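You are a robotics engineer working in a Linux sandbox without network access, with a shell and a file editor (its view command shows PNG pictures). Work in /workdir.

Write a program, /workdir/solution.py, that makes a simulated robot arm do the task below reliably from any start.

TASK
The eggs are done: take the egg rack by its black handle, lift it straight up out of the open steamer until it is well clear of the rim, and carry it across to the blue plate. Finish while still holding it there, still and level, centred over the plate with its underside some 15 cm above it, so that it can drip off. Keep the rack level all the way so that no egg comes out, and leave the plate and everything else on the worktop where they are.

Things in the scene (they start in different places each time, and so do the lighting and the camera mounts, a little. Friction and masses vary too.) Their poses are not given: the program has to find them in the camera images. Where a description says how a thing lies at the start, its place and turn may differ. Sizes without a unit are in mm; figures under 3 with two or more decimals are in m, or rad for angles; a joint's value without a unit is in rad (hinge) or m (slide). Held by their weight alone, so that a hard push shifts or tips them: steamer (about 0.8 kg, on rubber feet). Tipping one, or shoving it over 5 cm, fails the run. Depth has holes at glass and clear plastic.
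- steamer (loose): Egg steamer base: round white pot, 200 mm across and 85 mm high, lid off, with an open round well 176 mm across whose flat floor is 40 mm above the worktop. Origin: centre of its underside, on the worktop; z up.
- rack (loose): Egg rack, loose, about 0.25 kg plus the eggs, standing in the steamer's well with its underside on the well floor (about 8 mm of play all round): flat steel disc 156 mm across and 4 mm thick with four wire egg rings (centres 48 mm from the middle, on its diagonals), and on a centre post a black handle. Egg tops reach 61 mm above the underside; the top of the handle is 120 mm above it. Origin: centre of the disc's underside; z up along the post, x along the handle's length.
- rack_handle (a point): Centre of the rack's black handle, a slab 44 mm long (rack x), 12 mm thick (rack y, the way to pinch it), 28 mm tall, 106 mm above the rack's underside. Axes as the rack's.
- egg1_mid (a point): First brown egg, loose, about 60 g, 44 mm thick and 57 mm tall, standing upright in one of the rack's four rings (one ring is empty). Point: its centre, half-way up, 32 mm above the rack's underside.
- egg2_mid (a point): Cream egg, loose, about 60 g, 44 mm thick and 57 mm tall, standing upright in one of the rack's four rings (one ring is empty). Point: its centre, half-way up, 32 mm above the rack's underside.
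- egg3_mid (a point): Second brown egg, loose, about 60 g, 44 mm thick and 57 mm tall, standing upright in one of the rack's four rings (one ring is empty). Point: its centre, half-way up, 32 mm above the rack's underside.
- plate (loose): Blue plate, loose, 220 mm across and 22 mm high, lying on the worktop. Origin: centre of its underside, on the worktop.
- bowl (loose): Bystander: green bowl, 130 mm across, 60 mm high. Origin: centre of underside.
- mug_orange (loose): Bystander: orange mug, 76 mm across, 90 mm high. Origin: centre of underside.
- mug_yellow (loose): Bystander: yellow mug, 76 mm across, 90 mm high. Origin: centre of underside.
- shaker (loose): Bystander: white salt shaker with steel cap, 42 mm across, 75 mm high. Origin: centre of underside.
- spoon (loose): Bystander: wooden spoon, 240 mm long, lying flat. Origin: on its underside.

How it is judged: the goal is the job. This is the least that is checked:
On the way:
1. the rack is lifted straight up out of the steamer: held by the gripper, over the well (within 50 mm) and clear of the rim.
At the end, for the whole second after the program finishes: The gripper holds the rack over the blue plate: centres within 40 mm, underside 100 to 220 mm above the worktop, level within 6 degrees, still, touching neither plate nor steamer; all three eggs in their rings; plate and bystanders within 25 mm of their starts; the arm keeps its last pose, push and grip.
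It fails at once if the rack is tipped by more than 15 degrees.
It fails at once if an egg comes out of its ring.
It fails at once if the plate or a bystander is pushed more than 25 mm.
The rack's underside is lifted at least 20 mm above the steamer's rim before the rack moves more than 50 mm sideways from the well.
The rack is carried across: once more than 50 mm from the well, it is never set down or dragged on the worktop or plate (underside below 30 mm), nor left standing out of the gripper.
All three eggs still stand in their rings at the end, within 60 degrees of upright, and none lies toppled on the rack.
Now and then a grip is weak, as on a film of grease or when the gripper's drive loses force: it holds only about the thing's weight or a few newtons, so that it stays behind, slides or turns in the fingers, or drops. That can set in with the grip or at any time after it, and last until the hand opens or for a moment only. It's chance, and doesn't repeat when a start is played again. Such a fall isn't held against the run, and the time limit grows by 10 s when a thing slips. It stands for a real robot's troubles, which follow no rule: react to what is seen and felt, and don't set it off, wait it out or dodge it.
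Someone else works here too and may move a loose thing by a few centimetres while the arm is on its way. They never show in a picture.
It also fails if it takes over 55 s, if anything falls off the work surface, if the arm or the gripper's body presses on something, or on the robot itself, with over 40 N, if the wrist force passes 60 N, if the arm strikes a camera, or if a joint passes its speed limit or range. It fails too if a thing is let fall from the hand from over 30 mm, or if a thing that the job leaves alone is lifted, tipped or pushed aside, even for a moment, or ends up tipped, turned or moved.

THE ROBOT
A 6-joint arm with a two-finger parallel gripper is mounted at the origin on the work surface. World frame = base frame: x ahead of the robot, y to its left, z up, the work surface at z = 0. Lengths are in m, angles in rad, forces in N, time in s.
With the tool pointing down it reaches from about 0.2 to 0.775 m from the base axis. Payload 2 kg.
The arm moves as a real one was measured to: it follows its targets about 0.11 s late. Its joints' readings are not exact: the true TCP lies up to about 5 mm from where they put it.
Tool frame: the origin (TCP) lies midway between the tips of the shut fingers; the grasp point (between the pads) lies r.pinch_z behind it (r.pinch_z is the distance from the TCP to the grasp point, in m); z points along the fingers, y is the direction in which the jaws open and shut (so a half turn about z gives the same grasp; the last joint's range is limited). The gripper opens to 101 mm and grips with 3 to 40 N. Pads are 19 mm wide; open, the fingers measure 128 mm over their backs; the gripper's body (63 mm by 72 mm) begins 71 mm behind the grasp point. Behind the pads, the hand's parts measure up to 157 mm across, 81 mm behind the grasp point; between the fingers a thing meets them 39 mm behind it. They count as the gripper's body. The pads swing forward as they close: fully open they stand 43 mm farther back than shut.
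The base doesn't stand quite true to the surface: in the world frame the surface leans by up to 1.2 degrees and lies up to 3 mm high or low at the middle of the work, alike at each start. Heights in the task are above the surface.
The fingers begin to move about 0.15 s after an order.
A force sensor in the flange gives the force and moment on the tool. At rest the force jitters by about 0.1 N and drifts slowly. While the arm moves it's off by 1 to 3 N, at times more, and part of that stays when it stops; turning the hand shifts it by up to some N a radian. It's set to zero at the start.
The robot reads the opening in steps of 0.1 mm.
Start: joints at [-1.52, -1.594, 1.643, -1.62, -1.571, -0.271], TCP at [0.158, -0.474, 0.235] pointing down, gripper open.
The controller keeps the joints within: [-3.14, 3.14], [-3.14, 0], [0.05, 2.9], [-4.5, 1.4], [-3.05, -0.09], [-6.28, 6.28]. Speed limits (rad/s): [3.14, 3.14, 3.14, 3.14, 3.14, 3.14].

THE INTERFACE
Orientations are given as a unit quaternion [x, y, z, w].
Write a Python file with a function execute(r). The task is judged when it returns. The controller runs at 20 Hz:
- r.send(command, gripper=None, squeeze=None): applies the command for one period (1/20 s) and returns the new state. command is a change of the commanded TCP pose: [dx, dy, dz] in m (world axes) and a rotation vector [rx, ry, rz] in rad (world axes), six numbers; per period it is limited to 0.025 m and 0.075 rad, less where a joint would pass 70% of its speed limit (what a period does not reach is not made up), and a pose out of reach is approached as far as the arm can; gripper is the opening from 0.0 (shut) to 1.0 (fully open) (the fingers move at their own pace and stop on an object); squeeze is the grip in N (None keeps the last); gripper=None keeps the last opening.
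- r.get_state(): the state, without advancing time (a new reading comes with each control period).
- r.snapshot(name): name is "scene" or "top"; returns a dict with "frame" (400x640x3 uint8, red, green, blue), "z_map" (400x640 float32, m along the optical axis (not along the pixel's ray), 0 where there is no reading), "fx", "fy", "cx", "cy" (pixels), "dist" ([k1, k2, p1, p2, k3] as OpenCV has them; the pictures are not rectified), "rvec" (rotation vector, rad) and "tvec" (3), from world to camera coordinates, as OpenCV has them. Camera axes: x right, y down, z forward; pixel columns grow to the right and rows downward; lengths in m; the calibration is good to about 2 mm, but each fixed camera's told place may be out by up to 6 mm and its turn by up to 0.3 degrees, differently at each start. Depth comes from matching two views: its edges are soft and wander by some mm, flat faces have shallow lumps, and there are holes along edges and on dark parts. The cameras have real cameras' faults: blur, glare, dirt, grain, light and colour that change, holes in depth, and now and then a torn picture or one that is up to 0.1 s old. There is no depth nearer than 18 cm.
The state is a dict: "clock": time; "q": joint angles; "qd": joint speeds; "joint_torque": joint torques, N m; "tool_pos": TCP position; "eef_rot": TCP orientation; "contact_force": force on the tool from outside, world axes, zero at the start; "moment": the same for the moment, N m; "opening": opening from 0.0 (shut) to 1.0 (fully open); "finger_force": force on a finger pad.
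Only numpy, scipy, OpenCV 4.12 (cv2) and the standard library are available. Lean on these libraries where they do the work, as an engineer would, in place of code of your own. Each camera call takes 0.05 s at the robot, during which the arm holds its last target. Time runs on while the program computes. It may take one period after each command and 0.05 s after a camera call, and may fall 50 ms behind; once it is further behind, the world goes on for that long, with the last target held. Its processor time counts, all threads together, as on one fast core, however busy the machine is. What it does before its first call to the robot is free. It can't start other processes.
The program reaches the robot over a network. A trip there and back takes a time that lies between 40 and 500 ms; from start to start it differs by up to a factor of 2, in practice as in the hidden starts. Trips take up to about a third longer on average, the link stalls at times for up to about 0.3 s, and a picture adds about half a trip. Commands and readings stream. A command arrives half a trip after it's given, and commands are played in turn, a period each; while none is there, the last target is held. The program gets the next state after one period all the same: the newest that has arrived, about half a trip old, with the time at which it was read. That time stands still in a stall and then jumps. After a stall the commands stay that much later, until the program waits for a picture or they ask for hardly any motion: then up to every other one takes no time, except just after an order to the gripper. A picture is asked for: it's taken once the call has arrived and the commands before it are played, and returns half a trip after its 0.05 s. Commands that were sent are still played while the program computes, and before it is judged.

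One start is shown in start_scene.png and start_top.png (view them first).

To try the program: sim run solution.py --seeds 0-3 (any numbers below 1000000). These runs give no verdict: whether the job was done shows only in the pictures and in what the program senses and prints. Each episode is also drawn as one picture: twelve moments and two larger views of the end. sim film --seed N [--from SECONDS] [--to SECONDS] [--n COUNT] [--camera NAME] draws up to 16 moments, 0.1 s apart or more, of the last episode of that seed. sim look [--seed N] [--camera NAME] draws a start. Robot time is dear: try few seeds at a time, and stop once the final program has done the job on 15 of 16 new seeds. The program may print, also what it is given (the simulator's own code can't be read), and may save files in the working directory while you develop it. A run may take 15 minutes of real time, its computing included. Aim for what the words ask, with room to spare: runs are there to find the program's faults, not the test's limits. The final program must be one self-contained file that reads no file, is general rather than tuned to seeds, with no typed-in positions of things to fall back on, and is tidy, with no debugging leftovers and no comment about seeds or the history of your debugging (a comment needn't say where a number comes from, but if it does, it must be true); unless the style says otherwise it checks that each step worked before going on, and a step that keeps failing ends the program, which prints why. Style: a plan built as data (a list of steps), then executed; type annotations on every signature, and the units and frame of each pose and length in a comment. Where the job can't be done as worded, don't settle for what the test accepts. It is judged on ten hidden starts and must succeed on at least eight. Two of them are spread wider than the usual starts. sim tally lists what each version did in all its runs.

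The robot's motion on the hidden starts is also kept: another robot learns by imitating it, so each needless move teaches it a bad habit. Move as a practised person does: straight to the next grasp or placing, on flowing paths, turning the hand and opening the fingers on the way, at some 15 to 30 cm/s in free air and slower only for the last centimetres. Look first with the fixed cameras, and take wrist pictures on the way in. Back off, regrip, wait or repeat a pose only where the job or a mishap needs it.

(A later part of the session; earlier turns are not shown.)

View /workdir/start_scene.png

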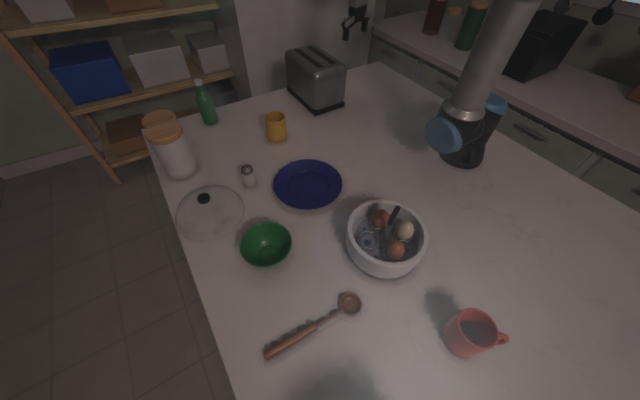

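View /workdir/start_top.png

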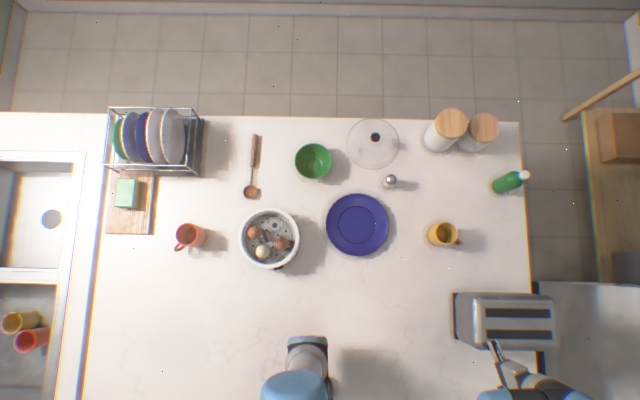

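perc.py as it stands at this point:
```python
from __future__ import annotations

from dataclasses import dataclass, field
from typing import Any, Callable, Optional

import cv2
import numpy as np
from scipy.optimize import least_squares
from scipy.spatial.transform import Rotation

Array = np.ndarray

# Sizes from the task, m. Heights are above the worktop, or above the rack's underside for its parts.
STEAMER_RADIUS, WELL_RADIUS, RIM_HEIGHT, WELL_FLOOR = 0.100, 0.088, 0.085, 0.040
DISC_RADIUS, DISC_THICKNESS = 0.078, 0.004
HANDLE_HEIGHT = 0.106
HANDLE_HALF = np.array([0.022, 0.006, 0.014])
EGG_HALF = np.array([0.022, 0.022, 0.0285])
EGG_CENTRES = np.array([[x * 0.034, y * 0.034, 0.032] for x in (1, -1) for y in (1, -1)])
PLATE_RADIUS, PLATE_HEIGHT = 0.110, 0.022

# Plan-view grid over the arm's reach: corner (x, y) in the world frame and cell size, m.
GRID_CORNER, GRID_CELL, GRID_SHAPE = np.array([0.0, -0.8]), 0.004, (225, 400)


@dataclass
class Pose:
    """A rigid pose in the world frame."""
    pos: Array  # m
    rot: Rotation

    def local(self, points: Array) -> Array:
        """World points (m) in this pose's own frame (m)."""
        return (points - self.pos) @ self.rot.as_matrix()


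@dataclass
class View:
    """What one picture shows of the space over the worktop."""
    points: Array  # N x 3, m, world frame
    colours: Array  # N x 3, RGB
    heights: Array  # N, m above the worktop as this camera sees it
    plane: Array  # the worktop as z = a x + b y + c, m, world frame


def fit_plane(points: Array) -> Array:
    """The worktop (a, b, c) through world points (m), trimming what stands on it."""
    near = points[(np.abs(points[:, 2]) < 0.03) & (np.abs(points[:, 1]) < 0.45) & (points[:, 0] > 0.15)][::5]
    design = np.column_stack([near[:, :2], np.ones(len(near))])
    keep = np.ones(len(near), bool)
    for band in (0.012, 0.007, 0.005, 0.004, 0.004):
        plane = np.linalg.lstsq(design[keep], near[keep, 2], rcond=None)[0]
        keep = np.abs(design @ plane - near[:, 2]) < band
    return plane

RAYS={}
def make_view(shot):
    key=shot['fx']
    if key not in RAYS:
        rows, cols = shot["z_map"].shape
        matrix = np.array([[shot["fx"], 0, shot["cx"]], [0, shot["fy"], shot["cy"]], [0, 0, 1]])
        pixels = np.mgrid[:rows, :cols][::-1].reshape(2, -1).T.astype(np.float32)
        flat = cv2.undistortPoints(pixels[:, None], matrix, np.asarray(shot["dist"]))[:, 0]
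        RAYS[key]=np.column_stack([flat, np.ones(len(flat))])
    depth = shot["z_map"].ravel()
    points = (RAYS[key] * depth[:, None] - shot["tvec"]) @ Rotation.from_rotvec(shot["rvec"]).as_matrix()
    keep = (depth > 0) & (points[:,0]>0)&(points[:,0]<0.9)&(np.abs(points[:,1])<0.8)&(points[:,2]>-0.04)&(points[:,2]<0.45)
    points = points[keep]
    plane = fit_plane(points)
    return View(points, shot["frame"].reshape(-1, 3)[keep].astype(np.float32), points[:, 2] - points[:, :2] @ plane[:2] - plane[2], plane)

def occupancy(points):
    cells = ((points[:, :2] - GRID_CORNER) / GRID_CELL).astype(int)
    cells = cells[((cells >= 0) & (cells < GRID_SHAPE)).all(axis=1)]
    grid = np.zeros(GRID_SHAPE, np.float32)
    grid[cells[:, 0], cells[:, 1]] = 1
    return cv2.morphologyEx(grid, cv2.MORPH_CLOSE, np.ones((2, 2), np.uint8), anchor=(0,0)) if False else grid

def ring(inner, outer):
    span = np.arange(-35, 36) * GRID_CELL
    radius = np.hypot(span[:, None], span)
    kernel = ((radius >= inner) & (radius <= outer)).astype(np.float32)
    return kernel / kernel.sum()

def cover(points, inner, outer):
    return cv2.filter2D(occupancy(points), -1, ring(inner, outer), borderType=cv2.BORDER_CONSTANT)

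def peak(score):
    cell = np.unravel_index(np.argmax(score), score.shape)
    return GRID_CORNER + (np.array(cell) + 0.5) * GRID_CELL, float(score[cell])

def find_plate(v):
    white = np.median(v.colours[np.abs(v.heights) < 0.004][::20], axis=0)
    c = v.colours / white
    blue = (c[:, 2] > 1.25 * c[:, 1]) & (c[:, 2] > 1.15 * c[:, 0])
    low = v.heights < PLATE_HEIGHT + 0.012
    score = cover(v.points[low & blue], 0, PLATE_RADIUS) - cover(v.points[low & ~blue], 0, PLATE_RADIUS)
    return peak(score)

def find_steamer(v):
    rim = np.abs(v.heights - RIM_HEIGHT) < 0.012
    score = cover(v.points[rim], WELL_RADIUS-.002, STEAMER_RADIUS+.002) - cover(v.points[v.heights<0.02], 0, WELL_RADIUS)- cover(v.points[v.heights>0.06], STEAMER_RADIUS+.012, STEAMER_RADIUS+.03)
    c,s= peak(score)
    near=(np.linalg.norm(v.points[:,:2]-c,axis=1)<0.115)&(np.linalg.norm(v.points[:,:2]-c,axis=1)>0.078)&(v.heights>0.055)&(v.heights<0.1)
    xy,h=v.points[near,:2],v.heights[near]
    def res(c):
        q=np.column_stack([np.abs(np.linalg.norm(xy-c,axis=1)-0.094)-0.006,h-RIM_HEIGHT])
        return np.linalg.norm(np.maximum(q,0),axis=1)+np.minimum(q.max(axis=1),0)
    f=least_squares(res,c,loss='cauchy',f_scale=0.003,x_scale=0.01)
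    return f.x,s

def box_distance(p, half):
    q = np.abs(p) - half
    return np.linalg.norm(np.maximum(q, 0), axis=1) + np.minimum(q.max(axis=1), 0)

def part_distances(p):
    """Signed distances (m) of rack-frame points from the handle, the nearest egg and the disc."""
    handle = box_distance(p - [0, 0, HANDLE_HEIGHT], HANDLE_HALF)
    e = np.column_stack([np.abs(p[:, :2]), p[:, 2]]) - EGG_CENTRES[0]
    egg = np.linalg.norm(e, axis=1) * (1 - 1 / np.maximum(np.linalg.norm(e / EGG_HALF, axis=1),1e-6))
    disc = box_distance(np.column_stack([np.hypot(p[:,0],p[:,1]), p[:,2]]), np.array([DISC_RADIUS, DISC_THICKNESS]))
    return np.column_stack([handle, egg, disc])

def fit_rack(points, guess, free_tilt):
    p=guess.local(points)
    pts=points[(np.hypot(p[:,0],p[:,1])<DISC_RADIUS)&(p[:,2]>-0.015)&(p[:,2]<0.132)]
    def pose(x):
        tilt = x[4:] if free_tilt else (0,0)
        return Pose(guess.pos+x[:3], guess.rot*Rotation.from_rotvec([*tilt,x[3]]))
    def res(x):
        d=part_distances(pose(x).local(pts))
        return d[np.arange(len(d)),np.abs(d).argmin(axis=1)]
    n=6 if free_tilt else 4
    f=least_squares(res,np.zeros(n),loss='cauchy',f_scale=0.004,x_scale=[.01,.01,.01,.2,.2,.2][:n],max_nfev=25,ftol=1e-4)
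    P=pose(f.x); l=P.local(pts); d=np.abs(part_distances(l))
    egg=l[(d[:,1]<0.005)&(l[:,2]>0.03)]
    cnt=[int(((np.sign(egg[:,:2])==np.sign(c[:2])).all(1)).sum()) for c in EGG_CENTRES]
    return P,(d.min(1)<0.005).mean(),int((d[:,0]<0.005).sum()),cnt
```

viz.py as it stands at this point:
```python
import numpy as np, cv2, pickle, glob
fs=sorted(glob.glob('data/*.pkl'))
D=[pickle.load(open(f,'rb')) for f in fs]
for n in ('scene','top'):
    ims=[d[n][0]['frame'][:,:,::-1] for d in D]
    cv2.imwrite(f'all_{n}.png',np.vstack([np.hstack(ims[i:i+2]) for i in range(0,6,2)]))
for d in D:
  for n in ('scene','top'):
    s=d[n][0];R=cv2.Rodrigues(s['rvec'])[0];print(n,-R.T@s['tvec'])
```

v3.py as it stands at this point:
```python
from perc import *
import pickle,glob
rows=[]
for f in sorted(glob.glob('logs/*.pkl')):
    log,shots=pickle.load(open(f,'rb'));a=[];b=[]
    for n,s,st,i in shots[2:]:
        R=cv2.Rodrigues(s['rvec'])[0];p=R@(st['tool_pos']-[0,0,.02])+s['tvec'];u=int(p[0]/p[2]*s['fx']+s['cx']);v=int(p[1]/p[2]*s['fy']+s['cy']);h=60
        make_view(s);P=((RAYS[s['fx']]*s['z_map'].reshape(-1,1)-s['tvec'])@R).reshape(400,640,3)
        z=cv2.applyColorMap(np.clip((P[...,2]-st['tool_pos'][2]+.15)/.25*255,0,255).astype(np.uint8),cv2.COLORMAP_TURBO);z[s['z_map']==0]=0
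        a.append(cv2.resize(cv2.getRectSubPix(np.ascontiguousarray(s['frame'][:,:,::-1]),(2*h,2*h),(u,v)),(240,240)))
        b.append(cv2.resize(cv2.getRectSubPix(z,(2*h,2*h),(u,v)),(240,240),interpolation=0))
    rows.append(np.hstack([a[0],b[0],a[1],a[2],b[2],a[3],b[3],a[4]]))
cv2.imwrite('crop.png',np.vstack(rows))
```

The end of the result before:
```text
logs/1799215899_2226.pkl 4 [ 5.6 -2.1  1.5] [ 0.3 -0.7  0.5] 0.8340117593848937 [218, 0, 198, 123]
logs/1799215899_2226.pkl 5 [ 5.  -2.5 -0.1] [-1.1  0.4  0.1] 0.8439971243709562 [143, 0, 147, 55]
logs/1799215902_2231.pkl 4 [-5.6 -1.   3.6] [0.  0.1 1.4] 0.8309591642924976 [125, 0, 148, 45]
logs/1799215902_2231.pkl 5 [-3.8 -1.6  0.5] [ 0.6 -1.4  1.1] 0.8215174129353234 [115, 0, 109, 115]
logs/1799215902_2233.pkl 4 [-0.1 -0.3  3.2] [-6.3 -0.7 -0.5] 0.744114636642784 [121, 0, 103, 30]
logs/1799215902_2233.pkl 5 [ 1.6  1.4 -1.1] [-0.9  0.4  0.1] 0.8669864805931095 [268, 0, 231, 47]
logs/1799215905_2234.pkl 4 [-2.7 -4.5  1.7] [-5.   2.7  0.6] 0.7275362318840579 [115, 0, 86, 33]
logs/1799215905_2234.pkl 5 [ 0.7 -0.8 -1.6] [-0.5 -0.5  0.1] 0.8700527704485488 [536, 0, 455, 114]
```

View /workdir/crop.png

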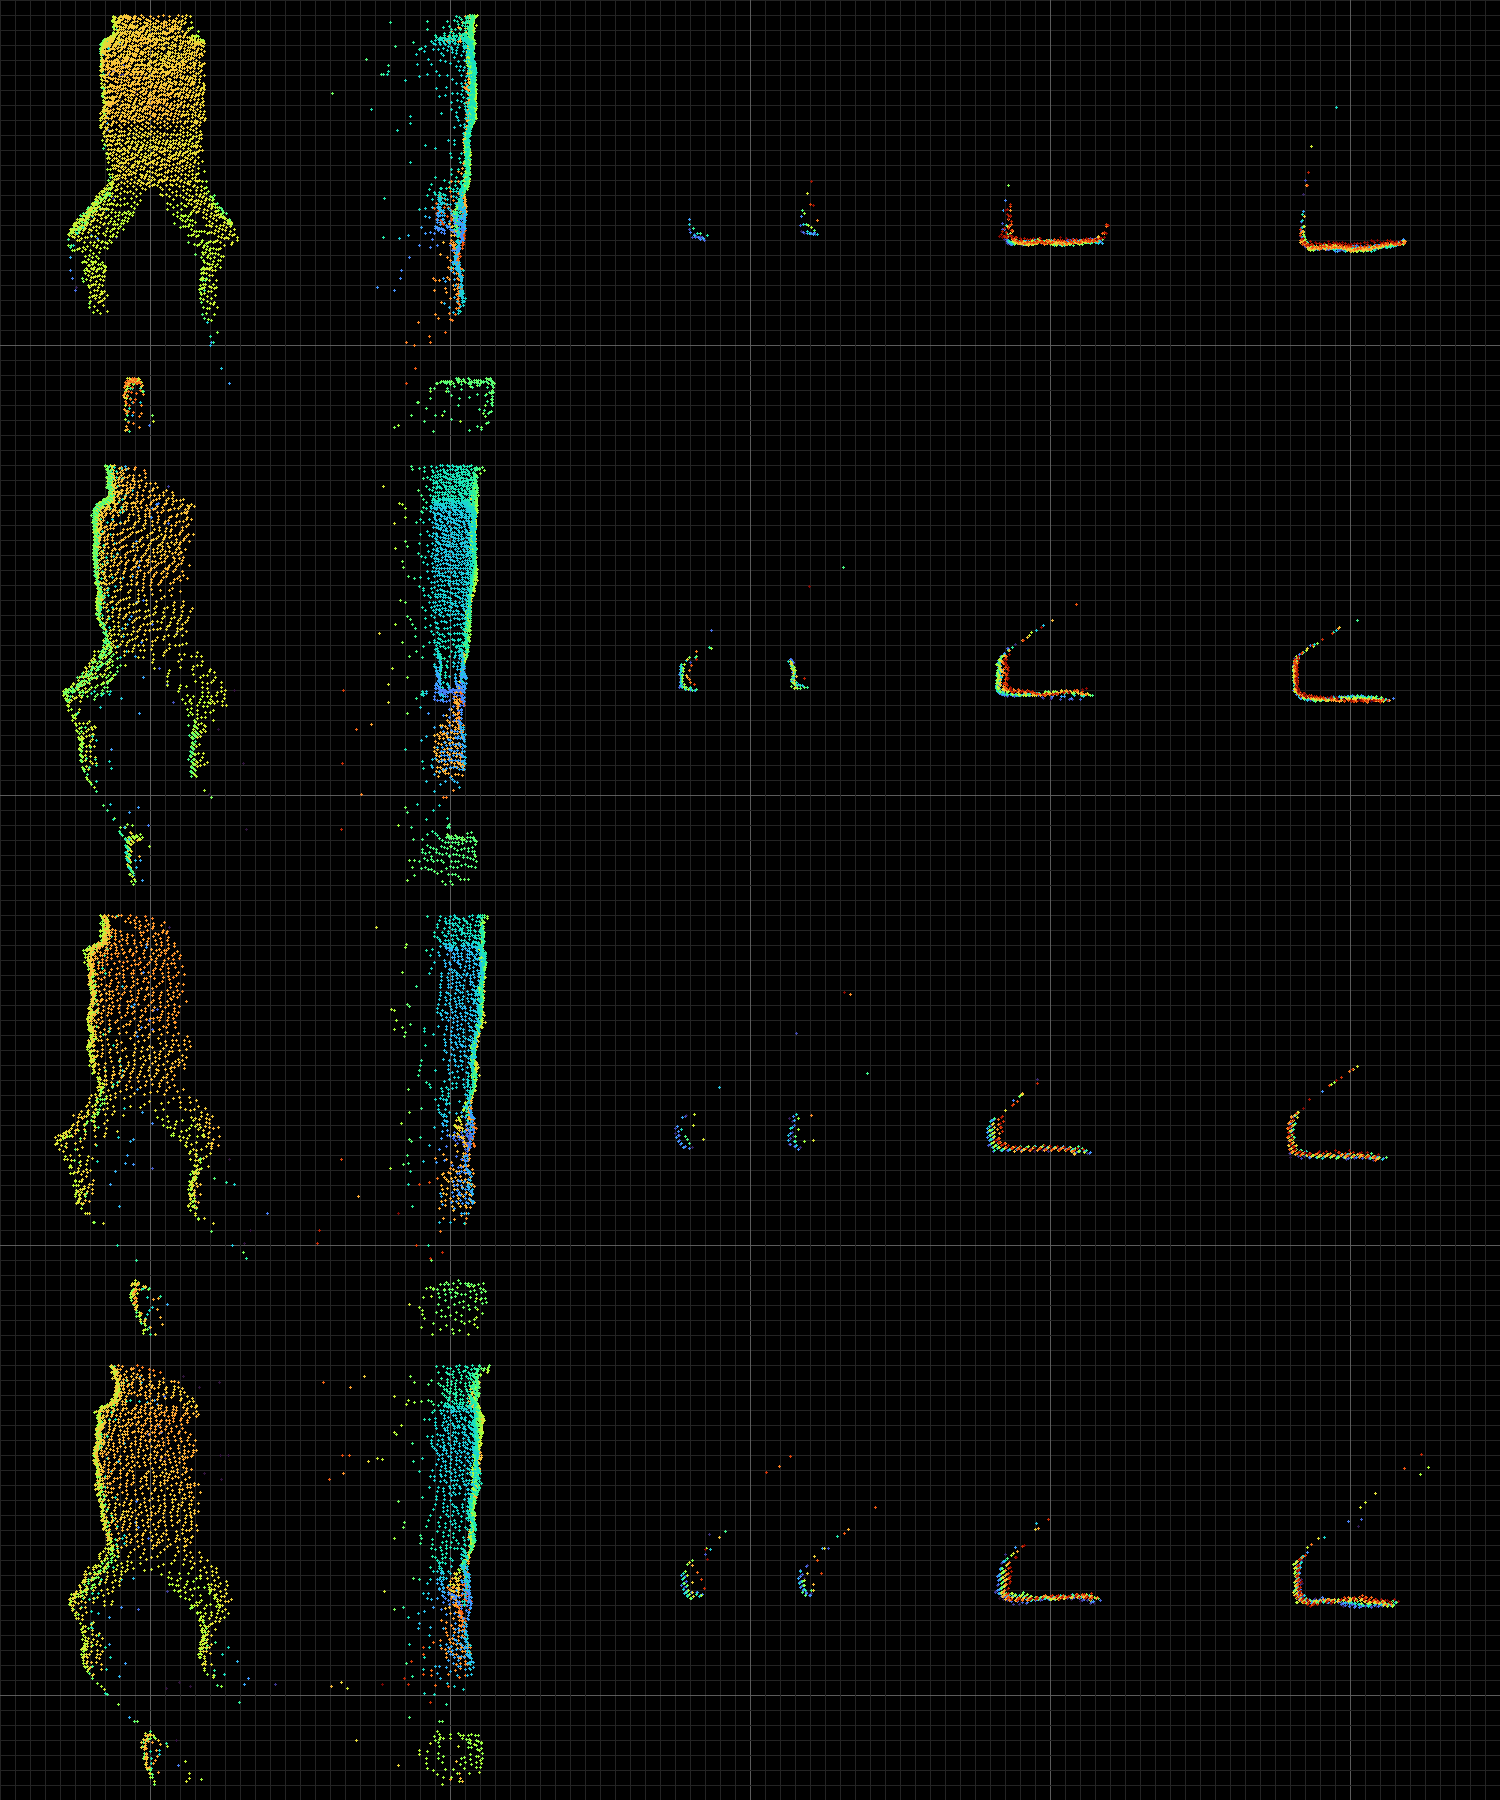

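```bash
cd /workdir; cat > solution.py <<'E'
"""Lift the egg rack out of the steamer by its handle and hold it level over the blue plate.

Units are m, rad, N and s. Frames:
  world    the robot's base frame; only Camera and Arm deal in it.
  worktop  the world frame, leant and raised so that z = 0 is the measured work surface.
  rack     origin at the centre of the disc's underside, z up the post, x along the handle.
  tool     origin at the TCP, z along the fingers, y along the jaws' travel.
"""
from __future__ import annotations

from collections import Counter
from dataclasses import dataclass
from enum import Enum, auto
from typing import Any, Callable, Optional, Sequence

import cv2
import numpy as np
from scipy.optimize import least_squares
from scipy.spatial import cKDTree
from scipy.spatial.transform import Rotation

Array = np.ndarray
State = dict[str, Any]

# Steamer and plate: radii, and heights in the worktop frame, m.
STEAMER_RADIUS, WELL_RADIUS, RIM_HEIGHT, WELL_FLOOR = 0.100, 0.088, 0.085, 0.040
PLATE_RADIUS, PLATE_HEIGHT = 0.110, 0.022

# Rack: sizes and places in the rack frame, m.
DISC_RADIUS, DISC_THICKNESS = 0.078, 0.004
HANDLE_CENTRE, HANDLE_HALF = np.array([0.0, 0.0, 0.106]), np.array([0.022, 0.006, 0.014])
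HANDLE_TOP = 0.120
EGG_CENTRE, EGG_HALF = np.array([0.034, 0.034, 0.032]), np.array([0.022, 0.022, 0.0285])
RING_CENTRES = EGG_CENTRE[:2] * np.array([[1, 1], [1, -1], [-1, 1], [-1, -1]])
GRASP_HEIGHT = 0.104

# Hand: lengths in the tool frame, m.
FULL_OPENING = 0.101
OPEN_TIPS_Z = -0.043
HOUSING_Z = (-0.190, -0.130)  # a stretch of the housing with flat sides
HOUSING_HALF = np.array([0.0165, 0.0345])  # its half widths in x and y, measured in depth pictures
HANDLE_OPENING = (0.008, 0.015)  # jaw gaps that mean the handle is between the pads
SQUEEZE, FIRM_GRIP = 40.0, 20.0  # N: grip asked for, and least pad force that counts as firm
BLOCKED_FORCE = 25.0  # N: rise in wrist force that means the hand has run into something

# Motion: heights in the worktop frame, m; speeds in m/s and rad/s.
PERIOD = 0.05  # s
HOLD_HEIGHT = 0.165  # of the rack's underside: 15 cm over the plate, 8 cm over the steamer's rim
LOOK_HEIGHT = 0.190  # least TCP height that leaves the cameras a clear view of the handle
REACH_SPEED, CARRY_SPEED, FINE_SPEED, TURN_SPEED = 0.28, 0.19, 0.10, 0.9
UP = np.array([0.0, 0.0, 1.0])

# Plan-view grid over the arm's reach: corner (x, y) in the worktop frame and cell size, m.
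GRID_CORNER, GRID_CELL, GRID_SHAPE = np.array([0.1, -0.7]), 0.004, (200, 350)

MAX_FAILURES = 4  # of one step, before the program gives up


class Trouble(Enum):
    """Ways a step can fail; RECOVERIES says what to do about each."""
    BAD_LOOK = auto()
    RACK_MOVED = auto()
    NO_GRIP = auto()
    RACK_LOST = auto()
    SLIPPING = auto()
    OFF_PLATE = auto()


class StepFailed(Exception):
    """A step's check did not pass."""

    def __init__(self, trouble: Trouble, reason: str) -> None:
        super().__init__(reason)
        self.trouble = trouble


@dataclass(frozen=True)
class Pose:
    """A rigid pose; in the worktop frame unless said otherwise."""
    pos: Array  # m
    rot: Rotation

    def local(self, points: Array) -> Array:
        """Points (m) of the parent frame, expressed in this pose's own frame (m)."""
        return (points - self.pos) @ self.rot.as_matrix()

    def shifted(self, offset: Array) -> Pose:
        """This pose moved by an offset (m) along the parent frame's axes."""
        return Pose(self.pos + offset, self.rot)

    @property
    def axis(self) -> Array:
        """Unit z axis, in the parent frame."""
        return self.rot.apply(UP)

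    @property
    def yaw(self) -> float:
        """Heading of the x axis, rad."""
        x_axis = self.rot.as_matrix()[:, 0]
        return float(np.arctan2(x_axis[1], x_axis[0]))

    @property
    def tilt(self) -> float:
        """Angle of the z axis from the vertical, rad."""
        return float(np.arccos(min(abs(self.axis[2]), 1.0)))


def upright(xy: Array, height: float, yaw: float) -> Pose:
    """A level pose at a place and height (m) with a heading (rad), worktop frame."""
    return Pose(np.append(xy, height), Rotation.from_euler("z", yaw))


def spread(points: Array, centre: Array) -> Array:
    """Horizontal distance (m) of points from a centre, all in one frame."""
    return np.linalg.norm(points[..., :2] - centre[:2], axis=-1)


# ---------------------------------------------------------------- seeing

@dataclass(frozen=True)
class View:
    """What one picture shows of the space over the worktop."""
    points: Array  # N x 3, m, worktop frame
    colours: Array  # N x 3, RGB


def surface_frame(plane: Array) -> Pose:
    """The worktop frame in the world frame, for the plane z = a x + b y + c (m)."""
    return Pose(UP * plane[2], Rotation.from_rotvec([plane[1], -plane[0], 0.0]))


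def fit_surface(points: Array) -> Array:
    """The work surface (a, b, c) through points (m, world frame), trimming what stands on it."""
    x, y, z = points.T
    near = points[(x > 0.15) & (x < 0.85) & (np.abs(y) < 0.45) & (np.abs(z) < 0.03)][::5]
    design = np.column_stack([near[:, :2], np.ones(len(near))])
    keep = np.ones(len(near), bool)
    for band in (0.012, 0.007, 0.005, 0.004, 0.004):
        if keep.sum() < 500:
            raise StepFailed(Trouble.BAD_LOOK, "the worktop is not in the picture")
        plane = np.linalg.lstsq(design[keep], near[keep, 2], rcond=None)[0]
        keep = np.abs(design @ plane - near[:, 2]) < band
    return plane


class Camera:
    """A fixed camera. Its heights count from the surface as it sees it, which cancels its own error."""

    def __init__(self, robot: Any, name: str) -> None:
        self.robot, self.name = robot, name
        self.rays: Optional[Array] = None  # per pixel, camera frame, scaled to z = 1
        self.plane: Optional[Array] = None  # z = a x + b y + c, m, world frame
        self.shift = np.zeros(3)  # m, worktop frame: correction added to all that it sees

    def look(self) -> View:
        """Take a picture and turn it into coloured points."""
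        shot = self.robot.snapshot(self.name)
        if self.rays is None:
            rows, cols = shot["z_map"].shape
            matrix = np.array([[shot["fx"], 0, shot["cx"]], [0, shot["fy"], shot["cy"]], [0, 0, 1]])
            pixels = np.mgrid[:rows, :cols][::-1].reshape(2, -1).T.astype(np.float32)
            flat = cv2.undistortPoints(pixels[:, None], matrix, np.asarray(shot["dist"]))
            self.rays = cv2.convertPointsToHomogeneous(flat)[:, 0]
        depth = shot["z_map"].ravel()
        points = (self.rays * depth[:, None] - shot["tvec"]) @ Rotation.from_rotvec(shot["rvec"]).as_matrix()
        x, y, z = points.T
        keep = (depth > 0) & (x > 0.1) & (x < 0.9) & (np.abs(y) < 0.7) & (z > -0.04) & (z < 0.5)
        points = points[keep]
        if self.plane is None:
            self.plane = fit_surface(points)
        return View(surface_frame(self.plane).local(points) + self.shift, shot["frame"].reshape(-1, 3)[keep])


def ring_cover(points: Array, inner: float, outer: float) -> Array:
    """For each grid cell, the share of a ring (radii in m) round it that points (m, worktop frame) fill."""
    cells = np.floor((points[:, :2] - GRID_CORNER) / GRID_CELL).astype(int)
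    cells = cells[((cells >= 0) & (cells < GRID_SHAPE)).all(axis=1)]
    grid = np.zeros(GRID_SHAPE, np.float32)
    grid[cells[:, 0], cells[:, 1]] = 1.0
    half = int(outer / GRID_CELL)
    span = np.arange(-half, half + 1) * GRID_CELL
    radius = np.hypot(span[:, None], span)
    kernel = ((radius >= inner) & (radius <= outer)).astype(np.float32)
    return cv2.filter2D(grid, -1, kernel / kernel.sum(), borderType=cv2.BORDER_CONSTANT)


def best_cell(score: Array, least: float) -> Optional[Array]:
    """Place (x, y in m, worktop frame) of the grid's best score, if that is good enough."""
    cell = np.unravel_index(np.argmax(score), score.shape)
    return GRID_CORNER + (np.array(cell) + 0.5) * GRID_CELL if score[cell] >= least else None


def box_distance(points: Array, half: Array) -> Array:
    """Signed distance (m) of points from a box with these half sizes (m), in the box's frame."""
    beyond = np.abs(points) - half
    return np.linalg.norm(np.maximum(beyond, 0), axis=1) + np.minimum(beyond.max(axis=1), 0)


def find_plate(view: View) -> Optional[Array]:
    """Centre (x, y in m, worktop frame) of the plate: the best match to a low blue disc."""
    height = view.points[:, 2]
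    bare = view.colours[np.abs(height) < 0.004][::20]
    if len(bare) == 0:
        return None
    red, green, blue = (view.colours / np.maximum(np.median(bare, axis=0), 1)).T
    is_blue = (blue > 1.25 * green) & (blue > 1.15 * red)
    low = height < PLATE_HEIGHT + 0.012
    return best_cell(ring_cover(view.points[low & is_blue], 0, PLATE_RADIUS)
                     - 0.5 * ring_cover(view.points[low & ~is_blue], 0, PLATE_RADIUS), 0.2)


def find_steamer(view: View) -> Optional[Array]:
    """Centre (x, y in m, worktop frame) of the steamer, from its rim."""
    points, height = view.points, view.points[:, 2]
    rim = points[np.abs(height - RIM_HEIGHT) < 0.012]
    rough = best_cell(ring_cover(rim, WELL_RADIUS - 0.002, STEAMER_RADIUS + 0.002)
                      - ring_cover(points[height < 0.02], 0, WELL_RADIUS)
                      - ring_cover(rim, STEAMER_RADIUS + 0.012, STEAMER_RADIUS + 0.03), 0.22)
    if rough is None:
        return None
    middle, half_wall = (STEAMER_RADIUS + WELL_RADIUS) / 2, (STEAMER_RADIUS - WELL_RADIUS) / 2
    wall = points[(np.abs(spread(points, rough) - middle) < 0.018) & (height > 0.055) & (height < 0.1)]

    def misfit(centre: Array) -> Array:
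        section = np.column_stack([spread(wall, centre) - middle, wall[:, 2]])
        return box_distance(section, np.array([half_wall, RIM_HEIGHT]))

    return least_squares(misfit, rough, loss="cauchy", f_scale=0.003, x_scale=0.01, ftol=1e-4).x


def find_hand_offset(view: View, tool: Pose) -> Optional[Array]:
    """How far (m, worktop frame, across the tool axis) the hand is seen from where the arm puts it."""
    x, y, z = tool.local(view.points).T
    housing = np.column_stack([x, y])[(z > HOUSING_Z[0]) & (z < HOUSING_Z[1]) & (np.hypot(x, y) < 0.06)]
    if len(housing) < 100:
        return None
    fit = least_squares(lambda offset: box_distance(housing - offset, HOUSING_HALF), np.zeros(2),
                        loss="cauchy", f_scale=0.002, x_scale=0.01, ftol=1e-4)
    if np.mean(np.abs(fit.fun) < 0.003) < 0.7 or np.linalg.norm(fit.x) > 0.02:
        return None
    return tool.rot.apply(np.append(fit.x, 0.0))


def rack_distances(local: Array) -> Array:
    """Distances (N x 3, m) of points (m, rack frame) from the handle, the nearest egg and the disc."""
    from_egg = np.column_stack([np.abs(local[:, :2]), local[:, 2]]) - EGG_CENTRE
    egg_scale = np.maximum(np.linalg.norm(from_egg / EGG_HALF, axis=1), 1e-6)
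    section = np.column_stack([np.hypot(local[:, 0], local[:, 1]), local[:, 2]])
    return np.abs(np.column_stack([box_distance(local - HANDLE_CENTRE, HANDLE_HALF),
                                   np.linalg.norm(from_egg, axis=1) * (1 - 1 / egg_scale),
                                   box_distance(section, np.array([DISC_RADIUS, DISC_THICKNESS]))]))


def fit_rack(points: Array, guess: Pose, turns: Sequence[float], level: bool,
             top: float = HANDLE_TOP + 0.005) -> Optional[Pose]:
    """The rack's pose that best explains the points (m, worktop frame) round a guess, if any does.

    The fit starts from each of `turns` (rad about the post). `level` keeps the guess's tilt.
    Points higher than `top` (m, rack frame) are left out, as the hand may be there.
    """
    local = guess.local(points)
    near = points[(spread(local, np.zeros(2)) < DISC_RADIUS) & (local[:, 2] > -0.035) & (local[:, 2] < top)]
    if len(near) < 200:
        return None
    near = near[::1 + len(near) // 1200]
    scale = np.array([0.01, 0.01, 0.01, 0.2] + ([] if level else [0.2, 0.2]))

    def pose_of(x: Array) -> Pose:
        lean = (0.0, 0.0) if level else x[4:]
        return Pose(guess.pos + x[:3], guess.rot * Rotation.from_euler("zxy", [x[3], *lean]))

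    def misfit(x: Array) -> Array:
        return rack_distances(pose_of(x).local(near)).min(axis=1)

    fits = [least_squares(misfit, turn * np.eye(len(scale))[3], loss="cauchy", f_scale=0.004,
                          x_scale=scale, ftol=1e-3, max_nfev=30) for turn in turns]
    pose = pose_of(min(fits, key=lambda fit: fit.cost).x)
    local = pose.local(near)
    on_part = rack_distances(local) < 0.005
    on_eggs = on_part[:, 1] & (local[:, 2] > EGG_CENTRE[2])
    return pose if on_part.any(axis=1).mean() > 0.55 and on_eggs.mean() > 0.08 else None


def find_rack(points: Array, around: Array, within: float) -> Optional[Pose]:
    """The rack's pose, by its handle, standing within a distance (m) of a place (m, worktop frame)."""
    high = points[(spread(points, around) < within) & (points[:, 2] > 0.108) & (points[:, 2] < 0.22)]
    if len(high):
        high = high[cKDTree(high).query_ball_point(high, 0.008, return_length=True) >= 8]
    for _ in range(4):
        if len(high) < 15:
            break
        peak = high[np.argmax(high[:, 2])]
        handle = high[(spread(high, peak) < 0.05) & (high[:, 2] > peak[2] - 0.028)]
        high = high[spread(high, peak) > 0.05]
        if len(handle) < 15:
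            continue
        along = np.linalg.eigh(np.cov(handle[:, :2].T))[1][:, 1]
        guess = upright(handle[:, :2].mean(axis=0), np.percentile(handle[:, 2], 85) - HANDLE_TOP,
                        np.arctan2(along[1], along[0]))
        rack = fit_rack(points, guess, (0.0, -np.pi / 3, np.pi / 3), level=False)
        if rack is not None:
            return rack
    return None


def count_empty_rings(points: Array, rack: Pose) -> int:
    """Number of rings in which points (m, worktop frame) show the bare disc in place of an egg."""
    local = rack.local(points)
    local = local[(local[:, 2] > -0.01) & (local[:, 2] < 0.07)]
    heights = [local[spread(local, ring) < 0.013, 2] for ring in RING_CENTRES]
    return sum(np.sum(z < 0.015) > 5 + np.sum(z > 0.03) for z in heights)


# ---------------------------------------------------------------- moving

def rounded_path(start: Array, corner: Array, end: Array, radius: float) -> Array:
    """Points (m, worktop frame) along two straight legs, their corner cut `radius` (m) before and after."""
    def towards(point: Array) -> Array:
        return corner + (point - corner) * radius / max(np.linalg.norm(point - corner), radius)

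    u = np.linspace(0, 1, 20)[:, None]
    bend = (1 - u) ** 2 * towards(start) + 2 * u * (1 - u) * corner + u ** 2 * towards(end)
    return np.vstack([start, bend, end])


class Arm:
    """Streams smooth moves and grips, and keeps track of the commanded tool pose."""

    def __init__(self, robot: Any, surface: Pose) -> None:
        self.robot = robot
        self.surface = surface  # the worktop frame in the world frame
        self.state: State = robot.get_state()
        self.target = self.measured()  # commanded tool pose, worktop frame
        self.velocity = np.zeros(3)  # last commanded step, m a period, worktop frame

    def measured(self) -> Pose:
        """The tool's pose (worktop frame) in the newest reading."""
        self.state = self.robot.get_state()
        return Pose(self.surface.local(self.state["tool_pos"]),
                    self.surface.rot.inv() * Rotation.from_quat(self.state["eef_rot"]))

    @property
    def gap(self) -> float:
        """Distance between the pads, m."""
        return self.state["opening"] * FULL_OPENING

    def grip(self, opening: float) -> None:
        """Order the fingers to an opening (0 shut, 1 open) without waiting for them."""
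        self.state = self.robot.send(np.zeros(6), gripper=opening, squeeze=SQUEEZE)

    def step_to(self, pose: Pose) -> None:
        """Command a tool pose (worktop frame) for one period."""
        self.velocity = pose.pos - self.target.pos
        turn = (pose.rot * self.target.rot.inv()).as_rotvec()
        self.state = self.robot.send(self.surface.rot.apply([self.velocity, turn]).ravel())
        self.target = pose

    def follow(self, path: Array, rot: Rotation, speed: float, ramp: float,
               watch: Optional[Callable[[], None]] = None) -> None:
        """Move along a path (m, worktop frame) at a speed (m/s), easing in and out over `ramp` (s).

        The hand turns to `rot` (worktop frame) on the way. If `watch` raises, the arm brakes.
        """
        along = np.append(0, np.cumsum(np.linalg.norm(np.diff(path, axis=0), axis=1)))
        start = self.target.rot
        turn = (rot * start.inv()).as_rotvec()
        cruise = max(along[-1] / speed, np.linalg.norm(turn) / TURN_SPEED)
        pace = np.convolve(np.ones(1 + int(cruise / PERIOD)), np.hanning(2 + round(ramp / PERIOD))[1:-1])
        try:
            for share in np.cumsum(pace) / pace.sum():
                pos = np.array([np.interp(share * along[-1], along, axis) for axis in path.T])
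                turned = np.sin(min(share / 0.92, 1.0) * np.pi / 2)
                self.step_to(Pose(pos, Rotation.from_rotvec(turn * turned) * start))
                if watch is not None:
                    watch()
        except StepFailed:
            for slowing in (0.85, 0.75, 0.65, 0.5, 0.3):
                self.step_to(self.target.shifted(self.velocity * slowing))
            raise

    def go(self, pose: Pose, speed: float, ramp: float, watch: Optional[Callable[[], None]] = None) -> None:
        """Move straight to a tool pose (worktop frame); speed in m/s, ramp in s."""
        self.follow(np.array([self.target.pos, pose.pos]), pose.rot, speed, ramp, watch)

    def wait_for(self, done: Callable[[], bool], timeout: float) -> bool:
        """Hold the pose until a condition holds, for at most `timeout` (s); tell whether it does."""
        for _ in range(round(timeout / PERIOD)):
            if done():
                return True
            self.step_to(self.target)
        return done()

    def arrived(self, tolerance: float) -> bool:
        """Whether the tool reads within a tolerance (m) of its commanded place."""
        return bool(np.linalg.norm(self.measured().pos - self.target.pos) < tolerance)


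# ---------------------------------------------------------------- the job

class Job:
    """What is known of the scene, and the actions that the plan is made of."""
    arm: Arm
    steamer: Array  # centre (x, y), m, worktop frame
    plate: Array  # centre (x, y), m, worktop frame
    rack: Pose  # where the rack last stood, worktop frame

    def __init__(self, robot: Any) -> None:
        self.robot = robot
        self.scene, self.top = Camera(robot, "scene"), Camera(robot, "top")
        self.tcp_height = GRASP_HEIGHT - robot.pinch_z  # of the TCP at the grasp, m, rack frame

    def tool_for(self, rack: Pose) -> Pose:
        """The tool pose that holds the handle of a rack at this pose (both worktop frame)."""
        now = self.arm.target
        pos = rack.pos + rack.axis * self.tcp_height
        # Of the two equal grasps, take the one that the base's swing brings the hand nearer to.
        swing = np.arctan2(pos[1], pos[0]) - np.arctan2(now.pos[1], now.pos[0])
        flip = 0.0 if np.cos(rack.yaw - now.yaw - 0.5 * swing) >= 0 else np.pi
        return Pose(pos, rack.rot * Rotation.from_euler("xz", [np.pi, flip]))

    def rack_for(self, tool: Pose) -> Pose:
        """The pose of a rack that is properly held by the tool at this pose (both worktop frame)."""
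        return Pose(tool.pos + tool.axis * self.tcp_height, tool.rot * Rotation.from_euler("x", np.pi))

    def in_well(self, rack: Pose) -> bool:
        """Whether a rack at this pose (worktop frame) stands on the well's floor."""
        return bool(spread(rack.pos, self.steamer) < 0.02 and abs(rack.pos[2] - WELL_FLOOR) < 0.012)

    def note_rack(self, rack: Pose) -> None:
        """Remember the rack's pose (worktop frame); the well's floor fixes its height and tilt."""
        self.rack = upright(rack.pos[:2], WELL_FLOOR, rack.yaw) if self.in_well(rack) else rack

    def watch_hold(self) -> None:
        """Raise if the handle has left the fingers."""
        if self.arm.gap < HANDLE_OPENING[0] / 2:
            raise StepFailed(Trouble.RACK_LOST, "the rack has slipped out of the fingers")

    def see_held_rack(self, view: View) -> Pose:
        """The pose (worktop frame) of the rack in the hand."""
        self.arm.measured()
        self.watch_hold()
        expected = self.rack_for(self.arm.target)
        for sag in (0.0, 0.015):  # m
            rack = fit_rack(view.points, expected.shifted(-UP * sag), (0.0,), level=False, top=0.07)
            if rack is not None:
                return rack
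        raise StepFailed(Trouble.BAD_LOOK, "the rack is not seen under the hand")

    def survey(self) -> None:
        """Find the surface, steamer, rack and plate with both cameras, splitting their disagreement."""
        cameras = (self.top, self.scene)
        for camera in cameras:
            camera.plane, camera.shift = None, np.zeros(3)
        views = [camera.look() for camera in cameras]
        steamers = [find_steamer(view) for view in views]
        seen = [steamer for steamer in steamers if steamer is not None]
        if not seen or spread(seen[0], seen[-1]) > 0.03:
            raise StepFailed(Trouble.BAD_LOOK, "the steamer is not found")
        self.steamer = np.mean(seen, axis=0)
        for camera, steamer in zip(cameras, steamers):
            if steamer is not None:
                camera.shift = np.append(self.steamer - steamer, 0.0)
        both = View(np.vstack([view.points + camera.shift for view, camera in zip(views, cameras)]),
                    np.vstack([view.colours for view in views]))
        rack = find_rack(both.points, self.steamer, 0.045)
        if rack is None or not self.in_well(rack):
            raise StepFailed(Trouble.BAD_LOOK, "the rack is not found in the steamer")
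        self.note_rack(rack)
        plates = [plate for plate in map(find_plate, views) if plate is not None]
        if not plates:
            raise StepFailed(Trouble.BAD_LOOK, "the plate is not found")
        self.plate = plates[0]
        self.arm = Arm(self.robot, surface_frame((self.top.plane + self.scene.plane) / 2))

    def reach(self) -> None:
        """Sweep to the grasp pose, ending downwards. The wide-open pads stay above the handle's top."""
        arm, grasp = self.arm, self.tool_for(self.rack)
        free_force = arm.state["contact_force"][2]

        def watch() -> None:
            if arm.state["contact_force"][2] - free_force > BLOCKED_FORCE:
                raise StepFailed(Trouble.RACK_LOST, "the hand has run into something")

        rise = np.clip(arm.target.pos[2] - grasp.pos[2], 0.0, 0.11)
        path = rounded_path(arm.target.pos, grasp.pos + self.rack.axis * rise, grasp.pos, 0.07)
        arm.follow(path, grasp.rot, REACH_SPEED, 0.7, watch)

    def sight(self) -> None:
        """See the hand and the rack in one picture, since things may have been moved meanwhile."""
        arm = self.arm
        view = self.scene.look()
        if not arm.wait_for(lambda: arm.arrived(0.008), 1.5):
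            arm.target = arm.measured()
            raise StepFailed(Trouble.RACK_MOVED, "the hand has stopped short of the handle")
        offset = find_hand_offset(view, arm.target)
        if offset is not None:
            self.scene.shift = self.scene.shift - offset
            view = View(view.points - offset, view.colours)
        guess, level = self.rack, self.in_well(self.rack)
        steamer, plate = find_steamer(view), find_plate(view)
        if steamer is not None:
            if level:
                guess = guess.shifted(np.append(steamer - self.steamer, 0.0))
            self.steamer, self.rack = steamer, guess
        if plate is not None:
            self.plate = plate
        rack = fit_rack(view.points, guess, (0.0, -0.35, 0.35), level)
        if rack is None or np.cos(rack.yaw - guess.yaw) < np.cos(np.pi / 4):
            raise StepFailed(Trouble.RACK_LOST, "the rack is not where it was seen")
        self.note_rack(rack)
        grasp = self.tool_for(self.rack)
        miss = np.linalg.norm(grasp.pos - arm.target.pos)
        if miss > 0.016 or (grasp.rot * arm.target.rot.inv()).magnitude() > 0.2:
            raise StepFailed(Trouble.RACK_MOVED, f"the rack stands {miss * 1000:.0f} mm from the hand")

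    def line_up(self) -> None:
        """Bring the open hand straight over to the handle's new place."""
        self.arm.go(self.tool_for(self.rack), FINE_SPEED, 0.35)

    def pinch(self) -> None:
        """Shut the fingers on the handle, making good the last millimetres as they close."""
        arm = self.arm
        free_force = arm.state["contact_force"].copy()

        def blocked() -> bool:
            return bool(np.linalg.norm(arm.state["contact_force"] - free_force) > BLOCKED_FORCE)

        def firm() -> bool:
            return HANDLE_OPENING[0] < arm.gap < HANDLE_OPENING[1] and arm.state["finger_force"] > FIRM_GRIP

        arm.grip(0.0)
        arm.go(self.tool_for(self.rack), FINE_SPEED, 0.3)
        arm.wait_for(lambda: firm() or blocked() or arm.gap < HANDLE_OPENING[0] / 2, 2.0)
        if blocked() or not firm():
            raise StepFailed(Trouble.NO_GRIP, f"no firm hold of the handle (gap {arm.gap * 1000:.1f} mm, "
                                              f"grip {arm.state['finger_force']:.0f} N)")

    def carry(self) -> None:
        """Lift the rack straight up, well clear of the rim, and flow on across to the plate."""
        arm = self.arm
        goal = self.tool_for(upright(self.plate, HOLD_HEIGHT, arm.target.yaw))
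        corner = np.append(arm.target.pos[:2], goal.pos[2])

        def watch() -> None:
            self.watch_hold()
            if arm.state["finger_force"] < FIRM_GRIP / 2 and spread(arm.target.pos, self.steamer) < 0.03:
                raise StepFailed(Trouble.SLIPPING, "the grip has gone weak")

        level = Rotation.from_euler("xz", [np.pi, arm.target.yaw])
        arm.follow(rounded_path(arm.target.pos, corner, goal.pos, 0.05), level, CARRY_SPEED, 0.7, watch)

    def inspect(self) -> None:
        """Check that the rack hangs still, level and firmly held over the plate, with its eggs."""
        arm = self.arm
        view = self.scene.look()
        rack = self.see_held_rack(view)
        sag = self.rack_for(arm.target).pos[2] - rack.pos[2]
        if sag > 0.010 or rack.tilt > np.radians(4) or arm.state["finger_force"] < FIRM_GRIP / 2:
            raise StepFailed(Trouble.SLIPPING, f"the hold is poor (slid {sag * 1000:.0f} mm, tilted "
                             f"{np.degrees(rack.tilt):.1f} deg, grip {arm.state['finger_force']:.0f} N)")
        if count_empty_rings(view.points, rack) > 1:
            raise StepFailed(Trouble.BAD_LOOK, "an egg is missing from its ring")
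        plate = find_plate(view)
        if plate is None:
            plate = find_plate(self.top.look())
        if plate is None:
            raise StepFailed(Trouble.BAD_LOOK, "the plate is not seen under the rack")
        self.plate = plate
        miss = spread(rack.pos, plate)
        if not arm.wait_for(lambda: arm.arrived(0.001), 1.5):
            arm.target = arm.measured()
        self.watch_hold()
        if miss > 0.015:
            raise StepFailed(Trouble.OFF_PLATE, f"the rack is {miss * 1000:.0f} mm from the plate's centre")
        print(f"Holding the rack {miss * 1000:.0f} mm from the plate's centre, {rack.pos[2] * 1000:.0f} mm "
              f"above the worktop, {np.degrees(rack.tilt):.1f} deg from level.")

    def centre(self) -> None:
        """Move the held rack over the plate's new place."""
        goal = np.append(self.plate, self.arm.target.pos[2])
        self.arm.go(Pose(goal, self.arm.target.rot), FINE_SPEED, 0.5, self.watch_hold)

    def carry_back(self) -> None:
        """Bring the rack back over the well, the one place where it may be set down."""
        arm = self.arm
        if spread(arm.target.pos, self.steamer) > 0.02:
            goal = np.append(self.steamer, HOLD_HEIGHT + self.tcp_height)
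            corner = np.append(arm.target.pos[:2], goal[2])
            arm.follow(rounded_path(arm.target.pos, corner, goal, 0.02), arm.target.rot,
                       CARRY_SPEED, 0.7, self.watch_hold)

    def put_back(self) -> None:
        """Lower the rack, however it now sits in the fingers, to just above the well's floor."""
        arm = self.arm
        arm.wait_for(lambda: arm.arrived(0.002), 1.0)
        view = self.scene.look()
        rack = self.see_held_rack(view)
        steamer = find_steamer(view)
        if steamer is not None:
            self.steamer = steamer
        clearance = 0.004 + DISC_RADIUS * np.sin(rack.tilt)  # m
        goal = arm.target.pos + np.append(self.steamer, WELL_FLOOR + clearance) - rack.pos
        corner = np.append(goal[:2], arm.target.pos[2])
        self.rack = upright(self.steamer, WELL_FLOOR, rack.yaw)
        arm.follow(rounded_path(arm.target.pos, corner, goal, 0.02), arm.target.rot,
                   FINE_SPEED, 0.5, self.watch_hold)

    def release(self) -> None:
        """Open the fingers wide."""
        self.arm.grip(1.0)
        if not self.arm.wait_for(lambda: self.arm.state["opening"] > 0.95, 2.5):
            raise StepFailed(Trouble.NO_GRIP, "the fingers do not open")

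    def search(self) -> None:
        """Find the rack afresh near the hand, and check that the job can still be done."""
        arm = self.arm
        if arm.target.pos[2] < LOOK_HEIGHT:
            arm.go(arm.target.shifted(UP * (LOOK_HEIGHT - arm.target.pos[2])), CARRY_SPEED, 0.4)
        view = self.scene.look()
        steamer = find_steamer(view)
        if steamer is not None:
            self.steamer = steamer
        points = view.points[arm.target.local(view.points)[:, 2] > OPEN_TIPS_Z + 0.015]
        rack = find_rack(points, arm.target.pos, 0.25)
        if rack is None:
            raise StepFailed(Trouble.BAD_LOOK, "the rack is not found standing near the hand")
        self.note_rack(rack)
        if self.rack.tilt > np.radians(20) or count_empty_rings(points, self.rack) > 1:
            raise StepFailed(Trouble.BAD_LOOK, "the rack has tipped or lost an egg in its fall")


# ---------------------------------------------------------------- the plan

@dataclass(frozen=True)
class Step:
    """An action, which raises StepFailed unless it has worked."""
    name: str
    action: Callable[[Job], None]


SURVEY = Step("survey the worktop", Job.survey)
REACH = Step("reach for the handle", Job.reach)
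SIGHT = Step("sight the handle", Job.sight)
PINCH = Step("pinch the handle", Job.pinch)
CARRY = Step("lift and carry the rack", Job.carry)
INSPECT = Step("inspect the hold", Job.inspect)
LINE_UP = Step("line up with the handle", Job.line_up)
CENTRE = Step("centre over the plate", Job.centre)
CARRY_BACK = Step("carry the rack back", Job.carry_back)
PUT_BACK = Step("lower the rack into the well", Job.put_back)
RELEASE = Step("open the hand", Job.release)
SEARCH = Step("search for the rack", Job.search)

TAKE_ACROSS = [SIGHT, PINCH, CARRY, INSPECT]
PLAN = [SURVEY, REACH, *TAKE_ACROSS]

# What replaces the rest of the plan after a trouble. After a bad look the same step is tried again.
RECOVERIES = {
    Trouble.RACK_MOVED: [LINE_UP, *TAKE_ACROSS],
    Trouble.NO_GRIP: [RELEASE, *TAKE_ACROSS],
    Trouble.RACK_LOST: [RELEASE, SEARCH, REACH, *TAKE_ACROSS],
    Trouble.SLIPPING: [CARRY_BACK, PUT_BACK, RELEASE, LINE_UP, *TAKE_ACROSS],
    Trouble.OFF_PLATE: [CENTRE, INSPECT],
}


def execute(r: Any) -> None:
    """Run the plan on the robot, recovering from failed steps until one fails too often."""
    job, steps = Job(r), list(PLAN)
    failures: Counter[Step] = Counter()
    while steps:
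        step = steps[0]
        try:
            step.action(job)
            steps = steps[1:]
        except StepFailed as failure:
            failures[step] += 1
            if failures[step] >= MAX_FAILURES:
                print(f"Giving up: cannot {step.name}, as {failure}.")
                return
            print(f"{r.get_state()['clock']:.1f} s, {step.name}: {failure}.")
            steps = RECOVERIES.get(failure.trouble, steps)
E
cat > t2.py <<'E'
from solution import *
import pickle,glob,time
np.set_printoptions(precision=1,suppress=True)
class Fake:
    pinch_z=.015
    def __init__(s,shots,st): s.sh=shots;s.st=st
    def snapshot(s,n): return s.sh[n]
    def get_state(s): return s.st
for f in sorted(glob.glob('data/*.pkl')):
  d=pickle.load(open(f,'rb'))
  for i in (0,1):
    j=Job(Fake({n:d[n][i] for n in('top','scene')},d['s']));t=time.process_time();j.survey()
    print(f,j.steamer*1e3,j.rack.pos*1e3,'%.1f'%np.degrees(j.rack.yaw),j.plate*1e3,j.scene.shift*1e3,'%.2f'%(time.process_time()-t))
for f in sorted(glob.glob('logs/*.pkl')):
    log,shots=pickle.load(open(f,'rb'))
    F=Fake({n:s for n,s,_,_ in shots[:2]},shots[0][2]);j=Job(F);j.survey()
    for k in (2,4,5):
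        F.sh['scene']=shots[k][1];F.st=shots[k][2];v=j.scene.look();T=j.arm.target=j.arm.measured()
        o=find_hand_offset(v,T); print(f,k,None if o is None else T.rot.inv().apply(o)*1e3,end=' ')
        if k>2:
            R=j.see_held_rack(v);print(T.local(R.pos)*1e3,np.degrees(R.tilt).round(1),count_empty_rings(v.points,R),find_plate(v)*1e3,end='')
        print()
E
OMP_NUM_THREADS=1 python3 t2.py
```

```text
data/d0_873.pkl [517.7 167.2] [521.5 169.   40. ] -161.6 [ 458. -162.] [5.1 2.1 0. ] 0.80
data/d0_873.pkl [518.2 167.1] [522.  168.6  40. ] -161.1 [ 458. -162.] [6.1 1.4 0. ] 0.66
data/d1_876.pkl [ 453.2 -196.4] [ 450.5 -197.5   40. ] 176.0 [478.  86.] [-1.3 -3.8  0. ] 0.78
data/d1_876.pkl [ 452.5 -197.7] [ 450.4 -198.6   40. ] 175.9 [478.  86.] [-1.7 -4.7  0. ] 0.72
data/d2_875.pkl [473.3 172.1] [474.  172.2  40. ] 147.8 [ 542. -102.] [ 4.1 -1.5  0. ] 0.61
data/d2_875.pkl [473.  172.1] [474.3 172.1  40. ] 148.3 [ 542. -102.] [ 4.  -1.4  0. ] 0.64
data/d3_877.pkl [ 476.9 -192.8] [ 474.3 -190.3   40. ] -174.1 [598. 262.] [-1.2  6.8  0. ] 0.65
data/d3_877.pkl [ 476.5 -193.5] [ 475.1 -192.6   40. ] -174.8 [598. 262.] [-1.6  5.3  0. ] 0.64
data/d4_1706.pkl [ 471.3 -211. ] [ 473.6 -210.5   40. ] 133.4 [518. 222.] [-1.3 -1.3  0. ] 0.76
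data/d4_1706.pkl [ 471.6 -211.5] [ 473.6 -210.4   40. ] 134.0 [518. 222.] [-2.5 -1.1  0. ] 0.67
data/d5_1709.pkl [ 474.4 -194.8] [ 474.1 -192.5   40. ] -162.0 [382. 210.] [-2.5  0.5  0. ] 0.71
data/d5_1709.pkl [ 473.7 -194.4] [ 473.6 -191.5   40. ] -161.3 [382. 210.] [-2.1  1.7  0. ] 0.62
logs/1799215899_2226.pkl 2 [ 3.3  1.7 -0. ] 
logs/1799215899_2226.pkl 4 [4.  1.9 0. ] [ 9.9  2.5 88.5] 0.5 1 [ 450. -166.]
logs/1799215899_2226.pkl 5 [ 2.7  0.5 -0. ] [10.4  1.7 90.1] 1.6 1 [ 450. -166.]
logs/1799215902_2231.pkl 2 [ 2.8 -2.6  0. ] 
logs/1799215902_2231.pkl 4 [ 2.8 -2.7 -0. ] [-0.4 -2.  88.2] 1.2 1 [ 534. -106.]
logs/1799215902_2231.pkl 5 [ 1.8 -2.3 -0. ] [-0.4 -0.9 90.3] 0.8 1 [ 534. -106.]
logs/1799215902_2233.pkl 2 [ 2.1 -1.3  0. ] 
logs/1799215902_2233.pkl 4 [ 2.3 -1.9  0. ] [-2.   1.5 88.4] 3.2 1 [474.  86.]
logs/1799215902_2233.pkl 5 [ 1.3 -0.4  0. ] [-0.5  1.8 89.8] 1.2 1 [474.  86.]
logs/1799215905_2234.pkl 2 [ 0. -6. -0.] 
logs/1799215905_2234.pkl 4 [ 0.7 -6.6 -0. ] [-3.  -1.9 84.7] 4.2 1 [598. 254.]
logs/1799215905_2234.pkl 5 [ 0.4 -5.   0. ] [-0.3 -5.6 86.4] 0.6 1 [598. 258.]
```

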